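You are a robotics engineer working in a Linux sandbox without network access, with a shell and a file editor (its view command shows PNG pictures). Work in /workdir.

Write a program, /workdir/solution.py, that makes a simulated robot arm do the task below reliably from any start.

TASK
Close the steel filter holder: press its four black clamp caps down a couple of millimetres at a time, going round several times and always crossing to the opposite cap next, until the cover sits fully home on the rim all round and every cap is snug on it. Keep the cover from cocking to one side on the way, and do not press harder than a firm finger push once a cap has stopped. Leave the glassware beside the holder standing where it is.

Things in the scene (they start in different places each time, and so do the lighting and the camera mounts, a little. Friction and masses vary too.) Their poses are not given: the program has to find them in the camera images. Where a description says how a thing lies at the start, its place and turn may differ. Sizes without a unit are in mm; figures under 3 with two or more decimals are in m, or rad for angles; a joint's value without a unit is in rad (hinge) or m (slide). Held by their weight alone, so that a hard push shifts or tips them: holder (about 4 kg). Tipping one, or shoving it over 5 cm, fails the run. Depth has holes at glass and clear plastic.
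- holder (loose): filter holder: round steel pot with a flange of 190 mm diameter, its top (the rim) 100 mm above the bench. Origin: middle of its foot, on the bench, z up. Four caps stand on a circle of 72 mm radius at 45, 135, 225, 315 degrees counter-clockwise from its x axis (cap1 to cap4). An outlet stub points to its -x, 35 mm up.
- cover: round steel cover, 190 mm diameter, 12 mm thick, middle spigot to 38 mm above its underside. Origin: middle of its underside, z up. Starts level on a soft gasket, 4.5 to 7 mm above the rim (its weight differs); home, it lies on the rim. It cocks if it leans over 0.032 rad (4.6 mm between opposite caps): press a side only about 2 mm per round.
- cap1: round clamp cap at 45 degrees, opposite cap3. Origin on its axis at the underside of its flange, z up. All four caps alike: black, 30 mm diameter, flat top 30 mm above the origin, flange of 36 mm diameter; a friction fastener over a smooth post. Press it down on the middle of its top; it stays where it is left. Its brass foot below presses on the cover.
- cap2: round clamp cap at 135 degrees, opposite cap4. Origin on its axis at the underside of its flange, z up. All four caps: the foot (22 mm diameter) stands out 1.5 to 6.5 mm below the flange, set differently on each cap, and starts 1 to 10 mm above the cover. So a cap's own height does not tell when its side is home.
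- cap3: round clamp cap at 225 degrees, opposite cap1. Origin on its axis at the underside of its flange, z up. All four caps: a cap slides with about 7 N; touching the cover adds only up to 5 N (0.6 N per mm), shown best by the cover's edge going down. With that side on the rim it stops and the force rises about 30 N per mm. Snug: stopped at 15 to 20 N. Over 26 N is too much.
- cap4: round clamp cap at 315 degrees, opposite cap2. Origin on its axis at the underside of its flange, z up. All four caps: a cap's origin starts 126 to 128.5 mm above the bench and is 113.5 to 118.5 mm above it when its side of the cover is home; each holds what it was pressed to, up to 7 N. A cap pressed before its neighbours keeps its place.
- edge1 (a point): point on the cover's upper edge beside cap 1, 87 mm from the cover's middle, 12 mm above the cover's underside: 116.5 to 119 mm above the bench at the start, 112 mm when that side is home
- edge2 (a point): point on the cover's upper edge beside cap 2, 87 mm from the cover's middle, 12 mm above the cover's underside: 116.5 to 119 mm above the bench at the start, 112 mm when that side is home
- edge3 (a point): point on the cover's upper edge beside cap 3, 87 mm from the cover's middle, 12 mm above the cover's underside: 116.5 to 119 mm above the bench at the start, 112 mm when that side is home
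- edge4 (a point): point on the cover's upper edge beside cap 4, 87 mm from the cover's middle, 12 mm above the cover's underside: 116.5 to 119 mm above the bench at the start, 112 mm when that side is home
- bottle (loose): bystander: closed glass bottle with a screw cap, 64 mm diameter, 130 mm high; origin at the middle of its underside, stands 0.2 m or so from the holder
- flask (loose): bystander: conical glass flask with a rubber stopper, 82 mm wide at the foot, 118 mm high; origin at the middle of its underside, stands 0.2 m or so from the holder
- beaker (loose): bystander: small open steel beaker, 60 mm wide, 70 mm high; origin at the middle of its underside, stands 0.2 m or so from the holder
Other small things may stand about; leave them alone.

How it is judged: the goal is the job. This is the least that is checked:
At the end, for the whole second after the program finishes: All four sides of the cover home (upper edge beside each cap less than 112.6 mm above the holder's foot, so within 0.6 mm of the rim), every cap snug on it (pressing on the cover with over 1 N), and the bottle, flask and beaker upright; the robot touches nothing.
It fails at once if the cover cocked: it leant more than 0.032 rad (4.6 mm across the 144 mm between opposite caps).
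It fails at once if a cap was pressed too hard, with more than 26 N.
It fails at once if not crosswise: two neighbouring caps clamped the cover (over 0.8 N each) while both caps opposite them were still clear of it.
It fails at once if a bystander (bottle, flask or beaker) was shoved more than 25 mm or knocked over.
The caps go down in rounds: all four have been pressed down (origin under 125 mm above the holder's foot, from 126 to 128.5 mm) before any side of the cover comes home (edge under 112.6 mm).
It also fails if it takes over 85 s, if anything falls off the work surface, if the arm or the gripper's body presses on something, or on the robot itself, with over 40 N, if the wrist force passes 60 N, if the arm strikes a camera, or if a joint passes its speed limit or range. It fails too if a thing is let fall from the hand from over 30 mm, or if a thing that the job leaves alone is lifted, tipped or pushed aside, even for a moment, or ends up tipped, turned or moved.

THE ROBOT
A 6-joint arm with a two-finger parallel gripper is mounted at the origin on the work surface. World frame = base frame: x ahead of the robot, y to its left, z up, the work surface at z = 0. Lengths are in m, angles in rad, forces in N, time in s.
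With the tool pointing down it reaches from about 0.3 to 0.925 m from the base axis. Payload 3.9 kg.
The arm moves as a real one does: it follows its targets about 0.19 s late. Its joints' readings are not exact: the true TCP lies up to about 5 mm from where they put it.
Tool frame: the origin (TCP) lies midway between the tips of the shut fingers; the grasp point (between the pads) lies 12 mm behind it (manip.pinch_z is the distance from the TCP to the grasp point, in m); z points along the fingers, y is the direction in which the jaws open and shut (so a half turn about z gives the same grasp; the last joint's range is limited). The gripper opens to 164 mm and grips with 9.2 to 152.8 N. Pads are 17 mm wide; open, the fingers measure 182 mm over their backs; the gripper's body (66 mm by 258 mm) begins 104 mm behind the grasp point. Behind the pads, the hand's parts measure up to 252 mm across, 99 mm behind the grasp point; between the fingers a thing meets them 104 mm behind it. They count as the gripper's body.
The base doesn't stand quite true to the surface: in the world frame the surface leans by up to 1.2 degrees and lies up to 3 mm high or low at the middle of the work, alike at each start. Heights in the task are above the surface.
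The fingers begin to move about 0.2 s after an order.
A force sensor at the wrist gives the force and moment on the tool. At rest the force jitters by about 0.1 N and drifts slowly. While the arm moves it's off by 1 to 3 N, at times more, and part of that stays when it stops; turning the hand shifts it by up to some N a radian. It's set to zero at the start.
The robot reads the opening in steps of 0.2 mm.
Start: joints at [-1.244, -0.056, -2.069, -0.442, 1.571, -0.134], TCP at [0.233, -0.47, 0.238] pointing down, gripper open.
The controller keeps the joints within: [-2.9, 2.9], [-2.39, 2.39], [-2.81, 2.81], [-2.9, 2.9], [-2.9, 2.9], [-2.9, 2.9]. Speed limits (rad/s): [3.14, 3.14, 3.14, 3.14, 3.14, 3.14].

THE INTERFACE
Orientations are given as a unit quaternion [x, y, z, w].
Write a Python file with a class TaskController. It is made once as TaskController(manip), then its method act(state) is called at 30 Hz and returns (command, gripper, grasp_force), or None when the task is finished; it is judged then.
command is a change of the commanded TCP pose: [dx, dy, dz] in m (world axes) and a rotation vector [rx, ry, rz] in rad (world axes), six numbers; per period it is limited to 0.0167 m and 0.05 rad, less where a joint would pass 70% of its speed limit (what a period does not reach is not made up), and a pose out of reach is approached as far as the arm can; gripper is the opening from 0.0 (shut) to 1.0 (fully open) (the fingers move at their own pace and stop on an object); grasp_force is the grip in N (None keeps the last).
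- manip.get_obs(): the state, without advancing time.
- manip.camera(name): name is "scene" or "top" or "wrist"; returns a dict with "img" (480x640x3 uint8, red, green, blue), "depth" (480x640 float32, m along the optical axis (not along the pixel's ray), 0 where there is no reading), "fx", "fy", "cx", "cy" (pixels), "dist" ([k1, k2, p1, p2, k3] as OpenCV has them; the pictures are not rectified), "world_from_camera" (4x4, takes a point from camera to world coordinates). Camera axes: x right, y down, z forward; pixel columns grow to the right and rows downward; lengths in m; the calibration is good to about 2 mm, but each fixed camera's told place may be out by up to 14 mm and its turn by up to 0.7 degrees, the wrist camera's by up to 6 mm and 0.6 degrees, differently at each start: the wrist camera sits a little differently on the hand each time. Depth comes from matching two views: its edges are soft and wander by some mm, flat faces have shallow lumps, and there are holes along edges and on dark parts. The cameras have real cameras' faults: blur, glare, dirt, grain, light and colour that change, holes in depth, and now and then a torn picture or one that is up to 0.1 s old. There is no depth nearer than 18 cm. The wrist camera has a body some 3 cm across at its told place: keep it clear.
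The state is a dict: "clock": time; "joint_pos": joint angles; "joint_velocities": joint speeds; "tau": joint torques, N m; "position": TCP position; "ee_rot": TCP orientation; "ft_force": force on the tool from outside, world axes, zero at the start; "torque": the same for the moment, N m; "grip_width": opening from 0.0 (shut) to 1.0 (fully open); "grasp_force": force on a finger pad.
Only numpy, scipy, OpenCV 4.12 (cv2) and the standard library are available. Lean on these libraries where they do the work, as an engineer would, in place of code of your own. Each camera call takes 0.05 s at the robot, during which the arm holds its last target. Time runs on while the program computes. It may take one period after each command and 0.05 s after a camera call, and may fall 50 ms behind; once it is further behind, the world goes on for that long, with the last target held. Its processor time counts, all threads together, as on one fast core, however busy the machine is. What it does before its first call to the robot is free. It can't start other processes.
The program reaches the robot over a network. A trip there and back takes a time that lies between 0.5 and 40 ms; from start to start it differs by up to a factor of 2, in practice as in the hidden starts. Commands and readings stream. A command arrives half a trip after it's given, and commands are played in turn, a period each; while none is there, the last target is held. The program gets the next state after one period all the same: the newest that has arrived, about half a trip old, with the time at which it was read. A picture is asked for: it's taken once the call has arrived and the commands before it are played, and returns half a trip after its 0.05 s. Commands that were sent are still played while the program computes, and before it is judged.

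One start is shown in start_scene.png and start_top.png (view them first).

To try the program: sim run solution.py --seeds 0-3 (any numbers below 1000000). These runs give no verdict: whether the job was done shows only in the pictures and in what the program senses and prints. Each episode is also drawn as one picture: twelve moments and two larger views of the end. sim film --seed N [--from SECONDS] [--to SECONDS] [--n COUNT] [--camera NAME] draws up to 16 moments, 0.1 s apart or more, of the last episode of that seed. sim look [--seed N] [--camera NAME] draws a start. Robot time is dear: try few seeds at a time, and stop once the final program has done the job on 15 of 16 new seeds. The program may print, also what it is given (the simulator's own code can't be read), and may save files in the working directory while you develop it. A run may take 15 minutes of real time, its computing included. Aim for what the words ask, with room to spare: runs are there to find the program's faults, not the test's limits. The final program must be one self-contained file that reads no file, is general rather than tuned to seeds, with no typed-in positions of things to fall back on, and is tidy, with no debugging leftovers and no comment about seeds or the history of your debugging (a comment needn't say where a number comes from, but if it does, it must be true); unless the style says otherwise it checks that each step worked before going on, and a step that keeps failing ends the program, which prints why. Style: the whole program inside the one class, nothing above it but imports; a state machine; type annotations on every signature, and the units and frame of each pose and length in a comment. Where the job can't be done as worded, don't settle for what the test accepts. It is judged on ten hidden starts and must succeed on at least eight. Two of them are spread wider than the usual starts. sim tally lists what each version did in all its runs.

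View /workdir/start_scene.png

View /workdir/start_top.png

```bash
cd /workdir; ls -la; sim --help; sim run --help; sim film --help; sim look --help; nproc; python3 -c "import cv2,scipy,numpy;print(cv2.__version__,scipy.__version__,numpy.__version__)"; python3 -c "import matplotlib"
```

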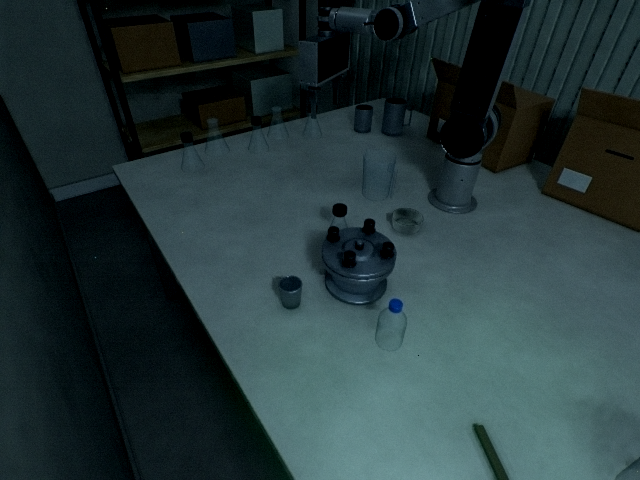

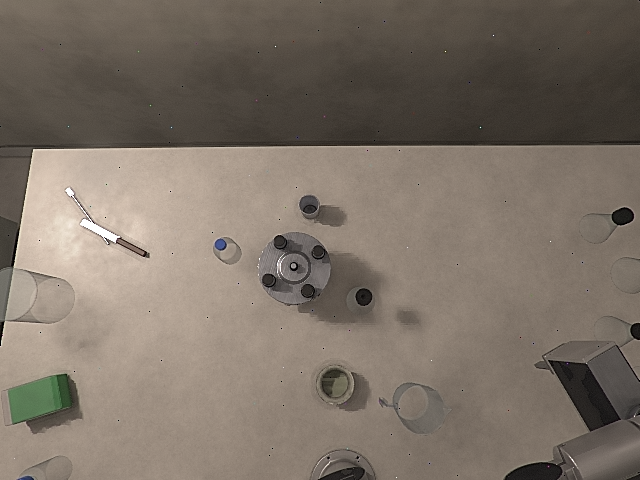

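```text
total 808
drwxr-xr-x  3 agent agent   4096 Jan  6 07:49 .
drwxr-xr-x 23 root  root    4096 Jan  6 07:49 ..
drwxr-xr-x  2 agent agent   4096 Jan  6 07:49 pics
-rw-r--r--  1 agent agent 428061 Jan  1  1970 start_scene.png
-rw-r--r--  1 agent agent 382104 Jan  1  1970 start_top.png
usage: sim [-h] {run,look,film,tally} ...

positional arguments:
  {run,look,film,tally}

options:
  -h, --help            show this help message and exit
usage: sim run [-h] [--seeds SEEDS] [--film] program

positional arguments:
  program

options:
  -h, --help     show this help message and exit
  --seeds SEEDS
  --film
usage: sim film [-h] [--seed SEED] [--from START] [--to STOP] [--n N]
                [--camera CAMERA]

options:
  -h, --help       show this help message and exit
  --seed SEED
  --from START
  --to STOP
  --n N
  --camera CAMERA
usage: sim look [-h] [--seed SEED] [--camera CAMERA]

options:
  -h, --help       show this help message and exit
  --seed SEED
  --camera CAMERA
4
4.12.0 1.16.1 2.3.5
Traceback (most recent call last):
  File "<string>", line 1, in <module>
    import matplotlib
ModuleNotFoundError: No module named 'matplotlib'
```

```bash
cd /workdir; mkdir -p data; cat > probe0.py <<'E'
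import numpy as np, pickle, os, time
class TaskController:
    def __init__(s, manip):
        s.m=manip
        print([a for a in dir(manip) if not a.startswith('_')], manip.pinch_z)
    def act(s, st):
        d={n:[s.m.camera(n) for _ in range(2)] for n in ('top','scene','wrist')}
        d['st']=st
        n=len([f for f in os.listdir('data') if f.startswith('start')])
        pickle.dump(d,open(f'data/start_{time.time_ns()}.pkl','wb'))
        np.set_printoptions(precision=4,suppress=True)
        print(st)
        for n in ('top','scene','wrist'):
            print(n,{k:v for k,v in d[n][0].items() if k not in('img','depth')})
        return None
E
sim run probe0.py --seeds 0-3; ls data pics
```

```text
seed 0: ran (1.77 s)
  peaks (forces smoothed over 0.04 s; joint_speed as a share of its limit): {'wrist_N': 0.03, 'joint_speed': 0.0}
  printed:
    ['MotionError', 'camera', 'get_obs', 'pinch_z'] 0.0115
    {'clock': 0.0, 'joint_pos': array([-1.2442, -0.0562, -2.0695, -0.4414,  1.5708, -0.1342]), 'joint_velocities': array([ 0.0005, -0.0012, -0.0012, -0.0007, -0.001 , -0.0002]), 'tau': array([  0.3783, -31.7121,  29.3473,  -7.767 ,   0.0291,   0.0075]), 'position': array([ 0.2333, -0.4699,  0.238 ]), 'ee_rot': array([ 0.8499, -0.5269, -0.0004, -0.0004]), 'ft_force': array([0., 0., 0.]), 'torque': array([-0.    , -0.0004,  0.0002]), 'grasp_force': 0.0, 'grip_width': 0.9994392295501645}
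    top {'fx': 431.4, 'fy': 430.9333333333333, 'cx': 329.1466666666667, 'cy': 240.1, 'dist': array([-0.0546,  0.0641,  0.0003, -0.    , -0.0207]), 'world_from_camera': array([[-0.0305, -0.9778,  0.2073,  0.3884],
           [-0.9995,  0.0279, -0.0152,  0.0261],
           [ 0.0091, -0.2077, -0.9782,  1.2204],
           [ 0.    ,  0.    ,  0.    ,  1.    ]])}
    scene {'fx': 380.72, 'fy': 380.34, 'cx': 312.84, 'cy': 238.35, 'dist': array([0., 0., 0., 0., 0.]), 'world_from_camera': array([[-0.8124,  0.3663, -0.4537,  1.0706],
           [ 0.583 ,  0.5274, -0.618 ,  0.664 ],
           [ 0.0129, -0.7666, -0.642 ,  0.758 ],
           [ 0.    ,  0.    ,  0.    ,  1.    ]])}
    wrist {'fx': 432.4, 'fy': 432.2, 'cx': 320.5, 'cy': 239.9, 'dist': array([-0.028 ,  0.0185,  0.    ,  0.    ,  0.    ]), 'world_from_camera': array([[-0.8957, -0.436 , -0.0871,  0.2749],
           [-0.4446,  0.8778,  0.1784, -0.5253],
           [-0.0013,  0.1985, -0.9801,  0.4715],
           [ 0.    ,  0.    ,  0.    ,  1.    ]])}
seed 1: ran (1.93 s, 0.13 s of it while the program computed)
  peaks (forces smoothed over 0.04 s; joint_speed as a share of its limit): {'wrist_N': 0.03, 'joint_speed': 0.0}
  printed:
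    ['MotionError', 'camera', 'get_obs', 'pinch_z'] 0.0115
    {'clock': 0.0, 'joint_pos': array([-1.2442, -0.0562, -2.0695, -0.4414,  1.5708, -0.1342]), 'joint_velocities': array([-0.0004, -0.0006, -0.001 , -0.0003,  0.0012,  0.0008]), 'tau': array([  0.3823, -31.7365,  29.3565,  -7.7642,   0.0496,   0.0173]), 'position': array([ 0.2333, -0.4699,  0.238 ]), 'ee_rot': array([ 0.8499, -0.5269, -0.0004, -0.0004]), 'ft_force': array([0., 0., 0.]), 'torque': array([0.0047, 0.0032, 0.0018]), 'grasp_force': 0.0, 'grip_width': 0.9994392295501645}
    top {'fx': 431.4, 'fy': 430.9333333333333, 'cx': 329.1466666666667, 'cy': 240.1, 'dist': array([-0.0546,  0.0641,  0.0003, -0.    , -0.0207]), 'world_from_camera': array([[-0.0391, -0.9757,  0.2157,  0.3611],
           [-0.9992,  0.0388, -0.0056,  0.0399],
           [-0.0029, -0.2158, -0.9764,  1.2351],
           [ 0.    ,  0.    ,  0.    ,  1.    ]])}
    scene {'fx': 380.72, 'fy': 380.34, 'cx': 312.84, 'cy': 238.35, 'dist': array([0., 0., 0., 0., 0.]), 'world_from_camera': array([[-0.7998,  0.3786, -0.4659,  1.0766],
           [ 0.6003,  0.5116, -0.6148,  0.6444],
           [ 0.0056, -0.7714, -0.6364,  0.7122],
           [ 0.    ,  0.    ,  0.    ,  1.    ]])}
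    wrist {'fx': 432.4, 'fy': 432.2, 'cx': 320.5, 'cy': 239.9, 'dist': array([-0.028 ,  0.0185,  0.    ,  0.    ,  0.    ]), 'world_from_camera': array([[-0.8957, -0.436 , -0.0871,  0.2749],
           [-0.4446,  0.8778,  0.1784, -0.5253],
           [-0.0013,  0.1985, -0.9801,  0.4715],
           [ 0.    ,  0.    ,  0.    ,  1.    ]])}
seed 2: ran (1.87 s, 0.12 s of it while the program computed)
  peaks (forces smoothed over 0.04 s; joint_speed as a share of its limit): {'wrist_N': 0.03, 'joint_speed': 0.0}
  printed:
    ['MotionError', 'camera', 'get_obs', 'pinch_z'] 0.0115
    {'clock': 0.0, 'joint_pos': array([-1.2442, -0.0562, -2.0695, -0.4414,  1.5708, -0.1342]), 'joint_velocities': array([-0.0005, -0.0013,  0.0008,  0.0002,  0.0006, -0.001 ]), 'tau': array([  0.3783, -31.7529,  29.3465,  -7.7674,   0.0308,  -0.0134]), 'position': array([ 0.2333, -0.4699,  0.238 ]), 'ee_rot': array([ 0.8499, -0.5269, -0.0004, -0.0004]), 'ft_force': array([0., 0., 0.]), 'torque': array([-0.0001,  0.0007,  0.0005]), 'grasp_force': 0.0, 'grip_width': 0.9994392295501645}
    top {'fx': 431.4, 'fy': 430.9333333333333, 'cx': 329.1466666666667, 'cy': 240.1, 'dist': array([-0.0546,  0.0641,  0.0003, -0.    , -0.0207]), 'world_from_camera': array([[-0.1013, -0.9715,  0.2144,  0.3796],
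           [-0.9948,  0.0962, -0.0343,  0.0532],
           [ 0.0127, -0.2168, -0.9761,  1.2491],
           [ 0.    ,  0.    ,  0.    ,  1.    ]])}
    scene {'fx': 380.72, 'fy': 380.34, 'cx': 312.84, 'cy': 238.35, 'dist': array([0., 0., 0., 0., 0.]), 'world_from_camera': array([[-0.8071,  0.3836, -0.4488,  1.0872],
           [ 0.5902,  0.5016, -0.6326,  0.6764],
           [-0.0175, -0.7754, -0.6312,  0.7356],
           [ 0.    ,  0.    ,  0.    ,  1.    ]])}
    wrist {'fx': 432.4, 'fy': 432.2, 'cx': 320.5, 'cy': 239.9, 'dist': array([-0.028 ,  0.0185,  0.    ,  0.    ,  0.    ]), 'world_from_camera': array([[-0.8957, -0.436 , -0.0871,  0.2749],
           [-0.4446,  0.8778,  0.1784, -0.5253],
           [-0.0013,  0.1985, -0.9801,  0.4715],
           [ 0.    ,  0.    ,  0.    ,  1.    ]])}
seed 3: ran (1.79 s, 0.05 s of it while the program computed)
  peaks (forces smoothed over 0.04 s; joint_speed as a share of its limit): {'wrist_N': 0.03, 'joint_speed': 0.0}
  printed:
    ['MotionError', 'camera', 'get_obs', 'pinch_z'] 0.0115
    {'clock': 0.0, 'joint_pos': array([-1.2442, -0.0562, -2.0695, -0.4414,  1.5708, -0.1342]), 'joint_velocities': array([-0.0007, -0.0002,  0.0001,  0.0005, -0.0003, -0.0008]), 'tau': array([  0.3628, -31.7804,  29.3424,  -7.7465,   0.0396,  -0.0026]), 'position': array([ 0.2333, -0.4699,  0.238 ]), 'ee_rot': array([ 0.8499, -0.5269, -0.0004, -0.0004]), 'ft_force': array([0., 0., 0.]), 'torque': array([-0.0037,  0.0006,  0.0028]), 'grasp_force': 0.0, 'grip_width': 0.9994392295501645}
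    top {'fx': 431.4, 'fy': 430.9333333333333, 'cx': 329.1466666666667, 'cy': 240.1, 'dist': array([-0.0546,  0.0641,  0.0003, -0.    , -0.0207]), 'world_from_camera': array([[ 0.0233, -0.9832,  0.1812,  0.3917],
           [-0.9997, -0.0248, -0.0057,  0.0369],
           [ 0.0101, -0.181 , -0.9834,  1.2484],
           [ 0.    ,  0.    ,  0.    ,  1.    ]])}
    scene {'fx': 380.72, 'fy': 380.34, 'cx': 312.84, 'cy': 238.35, 'dist': array([0., 0., 0., 0., 0.]), 'world_from_camera': array([[-0.8083,  0.3792, -0.4505,  1.0891],
           [ 0.5887,  0.5071, -0.6295,  0.6628],
           [-0.0103, -0.774 , -0.6331,  0.7376],
           [ 0.    ,  0.    ,  0.    ,  1.    ]])}
    wrist {'fx': 432.4, 'fy': 432.2, 'cx': 320.5, 'cy': 239.9, 'dist': array([-0.028 ,  0.0185,  0.    ,  0.    ,  0.    ]), 'world_from_camera': array([[-0.8957, -0.436 , -0.0871,  0.2749],
           [-0.4446,  0.8778,  0.1784, -0.5253],
           [-0.0013,  0.1985, -0.9801,  0.4715],
           [ 0.    ,  0.    ,  0.    ,  1.    ]])}
4 run
data:
start_1799222041095609327.pkl
start_1799222041614476623.pkl
start_1799222042142675246.pkl
start_1799222043559978702.pkl

pics:
```

```bash
cd /workdir; cat > v0.py <<'E'
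import pickle,glob,cv2,numpy as np
from scipy.spatial.transform import Rotation as R
rows=[]
for f in sorted(glob.glob('data/start*')):
    d=pickle.load(open(f,'rb'))
    t=d['top'][0]; w=d['wrist'][0]
    u,v=np.meshgrid(np.arange(640),np.arange(480))
    z=t['depth'];P=np.stack([(u-t['cx'])/t['fx']*z,(v-t['cy'])/t['fy']*z,z],-1)@t['world_from_camera'][:3,:3].T+t['world_from_camera'][:3,3]
    h=cv2.applyColorMap(np.clip((P[...,2]+.02)/.2*255,0,255).astype(np.uint8),cv2.COLORMAP_JET);h[z==0]=0
    rows.append(np.hstack([t['img'][...,::-1],h,w['img'][...,::-1]]))
    T=np.eye(4);T[:3,:3]=R.from_quat(d['st']['ee_rot']).as_matrix();T[:3,3]=d['st']['position']
    print(np.round(np.linalg.inv(T)@w['world_from_camera'],4))
cv2.imwrite('pics/a.png',np.vstack(rows))
E
python3 v0.py
```

View /workdir/pics/a.png

```text
[[-1.000e-04 -9.803e-01 -1.974e-01  6.790e-02]
 [ 1.000e+00  2.000e-04 -1.100e-03 -1.260e-02]
 [ 1.100e-03 -1.974e-01  9.803e-01 -2.335e-01]
 [ 0.000e+00  0.000e+00  0.000e+00  1.000e+00]]
[[-1.000e-04 -9.803e-01 -1.974e-01  6.790e-02]
 [ 1.000e+00  2.000e-04 -1.100e-03 -1.260e-02]
 [ 1.100e-03 -1.974e-01  9.803e-01 -2.335e-01]
 [ 0.000e+00  0.000e+00  0.000e+00  1.000e+00]]
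[[-1.000e-04 -9.803e-01 -1.974e-01  6.790e-02]
 [ 1.000e+00  2.000e-04 -1.100e-03 -1.260e-02]
 [ 1.100e-03 -1.974e-01  9.803e-01 -2.335e-01]
 [ 0.000e+00  0.000e+00  0.000e+00  1.000e+00]]
[[-1.000e-04 -9.803e-01 -1.974e-01  6.790e-02]
 [ 1.000e+00  2.000e-04 -1.100e-03 -1.260e-02]
 [ 1.100e-03 -1.974e-01  9.803e-01 -2.335e-01]
 [ 0.000e+00  0.000e+00  0.000e+00  1.000e+00]]
```

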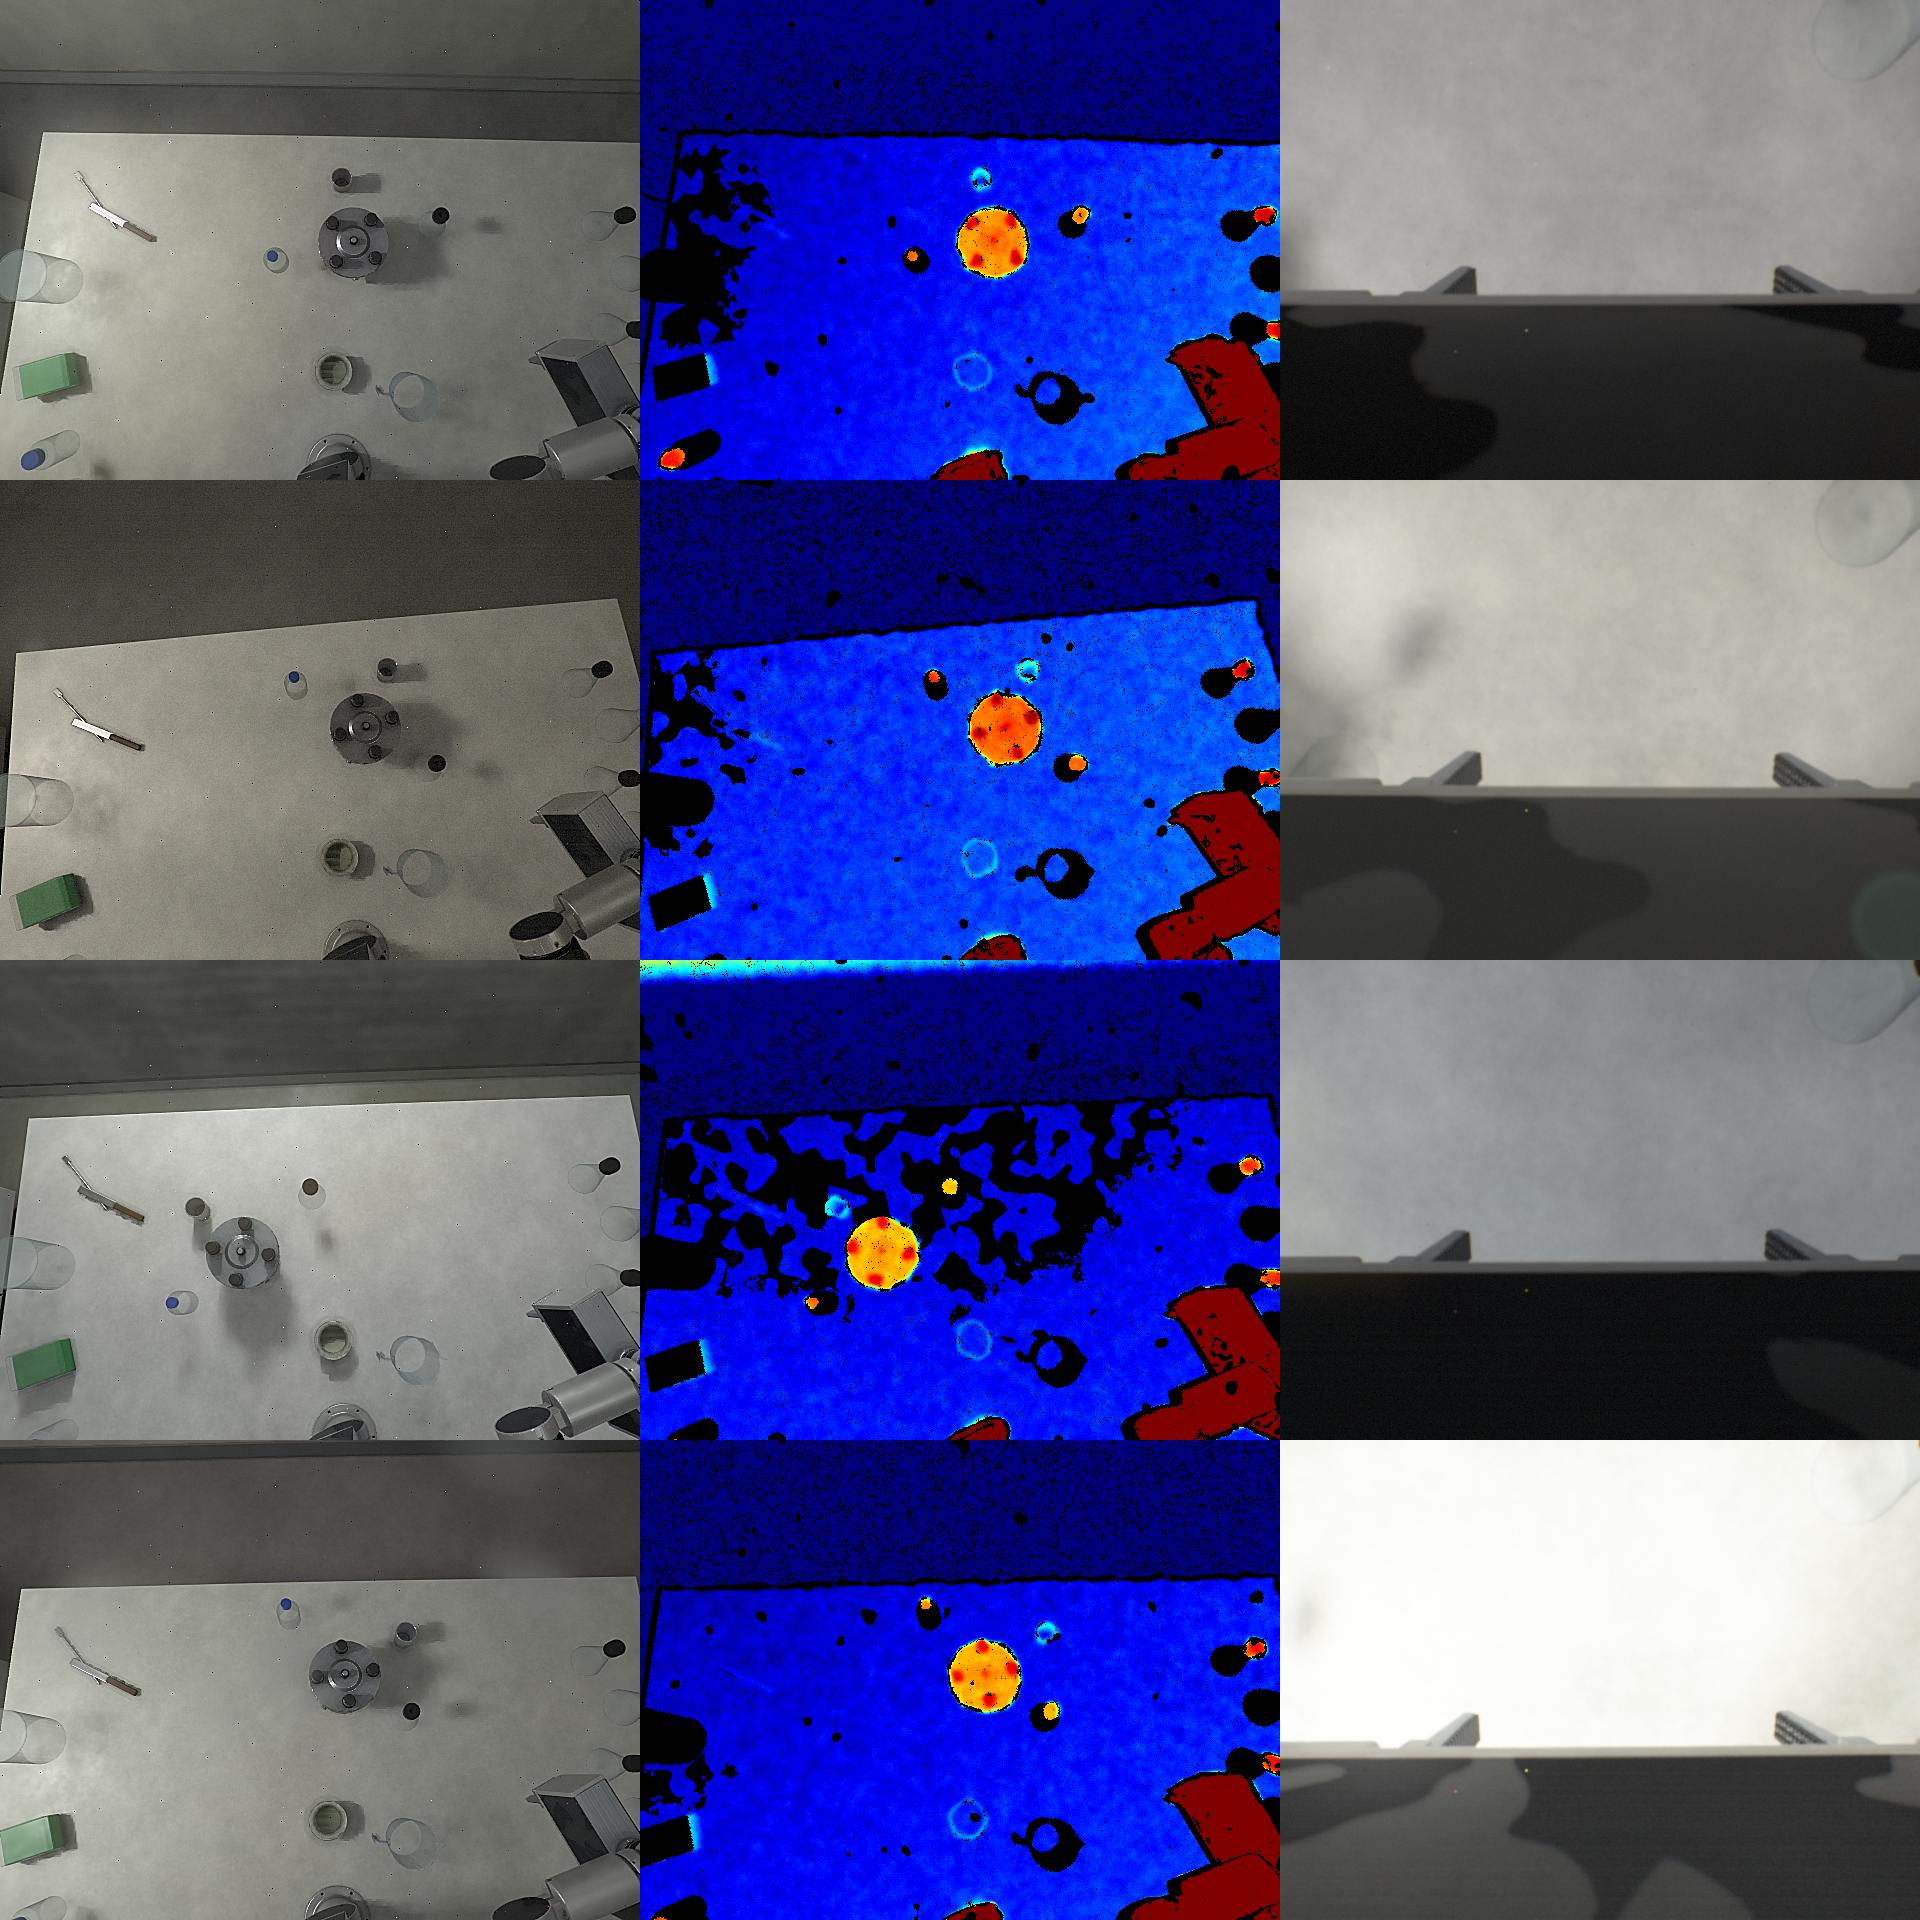

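```bash
cd /workdir; cat > lib.py <<'E'
import numpy as np, cv2
from scipy.spatial.transform import Rotation as R
def cloud(c,step=1):
    K=np.array([[c['fx'],0,c['cx']],[0,c['fy'],c['cy']],[0,0,1]])
    u,v=np.meshgrid(np.arange(0,640,step),np.arange(0,480,step))
    n=cv2.undistortPoints(np.stack([u,v],-1).reshape(-1,1,2).astype(np.float32),K,c['dist']).reshape(*u.shape,2)
    z=c['depth'][::step,::step]
    P=np.dstack([n*z[...,None],z])@c['world_from_camera'][:3,:3].T+c['world_from_camera'][:3,3]
    return P,z>0
def find_top(c):
    P,ok=cloud(c,2)
    Q=P[ok]; r=np.hypot(Q[:,0],Q[:,1])
    Q=Q[(r<0.95)&(Q[:,0]>0.1)]
    A=np.c_[Q[:,:2],np.ones(len(Q))]; co=np.zeros(3)
    for t in (0.05,0.02,0.008,0.006):
        m=abs(Q[:,2]-A@co)<t; co=np.linalg.lstsq(A[m],Q[m,2],rcond=None)[0]
    h=Q[:,2]-A@co
    S=Q[(h>0.095)&(h<0.175)]; hs=h[(h>0.095)&(h<0.175)]
    from scipy.spatial import cKDTree
    t=cKDTree(S[:,:2]); n=t.query_ball_point(S[::5,:2],0.095,return_length=True)
    c0=S[::5][n.argmax(),:2]
    for _ in range(4):
        m=np.linalg.norm(S[:,:2]-c0,axis=1)<0.11; c0=S[m,:2].mean(0)
    d=S[:,:2]-c0; r=np.linalg.norm(d,axis=1); m=(r>0.055)&(r<0.085)
    a=np.angle(np.sum((hs[m]-hs[m].mean())*np.exp(4j*np.arctan2(d[m,1],d[m,0]))))/4
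    return c0,a,co
E
cat > probe1.py <<'E'
import pickle,time
exec(open('/workdir/lib.py').read())
class TaskController:
    def __init__(s, manip):
        s.m=manip; s.g=s.run(); s.log=[]; s.pics=[]; s.tag=''
    def act(s, st):
        s.st=st
        if not s.log: s.p=st['position'].copy(); s.R=R.from_quat(st['ee_rot'])
        s.log.append(dict(st,cmd=s.p.copy(),tag=s.tag))
        try: return next(s.g),0.0,40.
        except StopIteration:
            pickle.dump((s.log,s.pics),open(f'data/p1_{time.time_ns()}.pkl','wb')); return None
    def move(s,p,Rt,T):
        n=int(T*30); p0=s.p.copy(); R0=s.R; rv=(Rt*R0.inv()).as_rotvec(); l=0
        for i in range(1,n+1):
            u=i/n; u=u**3*(10-15*u+6*u*u)
            q=p0+(p-p0)*u; d=np.r_[q-s.p,rv*(u-l)]; l=u; s.p=q
            yield d
        s.R=Rt
    def wait(s,T):
        for _ in range(int(T*30)): yield np.zeros(6)
    def pic(s,tag,names=('wrist',)):
        for n in names: s.pics.append((tag,n,s.m.camera(n),s.m.get_obs()))
    def run(s):
        c=s.m.camera('top'); c0,a,co=find_top(c); print(c0,a,co)
        zb=co@np.r_[c0,1]
        yaw=np.arctan2(c0[1],c0[0])
        D=R.from_euler('z',yaw)*R.from_euler('x',np.pi); ex=np.array([np.cos(yaw),np.sin(yaw),0])
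        C=np.r_[c0,0.]
        yield from s.move(C-0.06*ex+[0,0,0.26],D,2.5); yield from s.wait(.5)
        s.pic('over'); s.pic('over')
        w=s.pics[-1][2]; P,ok=cloud(w)
        r=np.linalg.norm(P[...,:2]-c0,axis=-1)
        zc=np.median(P[ok&(r<0.09)&(P[...,2]<0.2)][:,2])
        caps=[]
        for k in range(4):
            q=c0+0.072*np.array([np.cos(a+k*np.pi/2),np.sin(a+k*np.pi/2)])
            for _ in range(3):
                m=ok&(np.linalg.norm(P[...,:2]-q,axis=-1)<0.03)&(P[...,2]>zc+0.03)&(P[...,2]<zc+0.06)
                q=P[m][:,:2].mean(0)
            caps.append(np.r_[q,np.median(P[m][:,2])])
        print(zc,np.round(caps,4))
        for tilt in (30,50):
            Dt=D*R.from_euler('y',-tilt,degrees=True)
            print(Dt.as_matrix()[:,2])
            yield from s.move(C+[0,0,0.215]+ex*0.0,Dt,1.5); yield from s.wait(.5); s.pic(f'tilt{tilt}')
        yield from s.move(C+[0,0,0.215],D,2.)
        top={}
        for rnd in range(5):
          for k in (0,2,1,3):
            s.tag=f'go{rnd}{k}'
            q=caps[k].copy(); z=top.get(k,q[2]+0.004)
            yield from s.move(np.r_[q[:2],max(caps[0][2]+0.012,0)],D,0.8)
            yield from s.move(np.r_[q[:2],z+0.002],D,0.4)
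            yield from s.wait(.3); f0=s.st['ft_force'][2]; s.pic(f'pre{rnd}{k}')
            s.tag=f'press{rnd}{k}'; zt=None
            for i in range(120):
                f=s.st['ft_force'][2]-f0
                if zt is None and f>4.5: zt=s.st['position'][2]
                if f>15 or (zt is not None and s.p[2]<zt-0.0025): break
                s.p[2]-=0.0002; yield np.array([0,0,-0.0002,0,0,0])
            yield from s.wait(.4); s.pic(f'post{rnd}{k}',('wrist','scene')); top[k]=s.st['position'][2]
            s.tag=f'up{rnd}{k}'
            yield from s.move(np.r_[q[:2],caps[0][2]+0.012],D,0.35)
E
sim run probe1.py --seeds 0; ls pics data
```

```text
seed 0: stopped at 77.73 s: the program stopped with an error, or used up its computing time (77.73 s, 0.19 s of it while the program computed)
  peaks (forces smoothed over 0.04 s; joint_speed as a share of its limit): {'wrist_N': 27.79, 'joint_speed': 0.53}
  printed:
    Traceback (most recent call last):
      File "/workdir/probe1.py", line 10, in act
        try: return next(s.g),0.0,40.
                    ~~~~^^^^^
    StopIteration
    
    During handling of the above exception, another exception occurred:
    
    Traceback (most recent call last):
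      File "/workdir/probe1.py", line 12, in act
        pickle.dump((s.log,s.pics),open(f'data/p1_{time.time_ns()}.pkl','wb')); return None
        ~~~~~~~~~~~^^^^^^^^^^^^^^^^^^^^^^^^^^^^^^^^^^^^^^^^^^^^^^^^^^^^^^^^^^^
    OSError: [Errno 27] File too large
    [ 0.63183872 -0.03094043] 0.10110833243816288 [-0.01008891 -0.00943188  0.00874033]
    0.12480554434649294 [[ 0.6955 -0.0235  0.1622]
     [ 0.6171  0.0387  0.1631]
     [ 0.5578 -0.0401  0.164 ]
     [ 0.6326 -0.1018  0.1634]]
    [-0.49940159  0.02445513 -0.8660254 ]
    [-0.76512762  0.03746744 -0.64278761]
seed 0 drawn, picture: /workdir/pics/film_5_0.png
1 run
data:
p1_1799222292638890350.pkl
start_1799222041095609327.pkl
start_1799222041614476623.pkl
start_1799222042142675246.pkl
start_1799222043559978702.pkl

pics:
a.png
film_5_0.png
```

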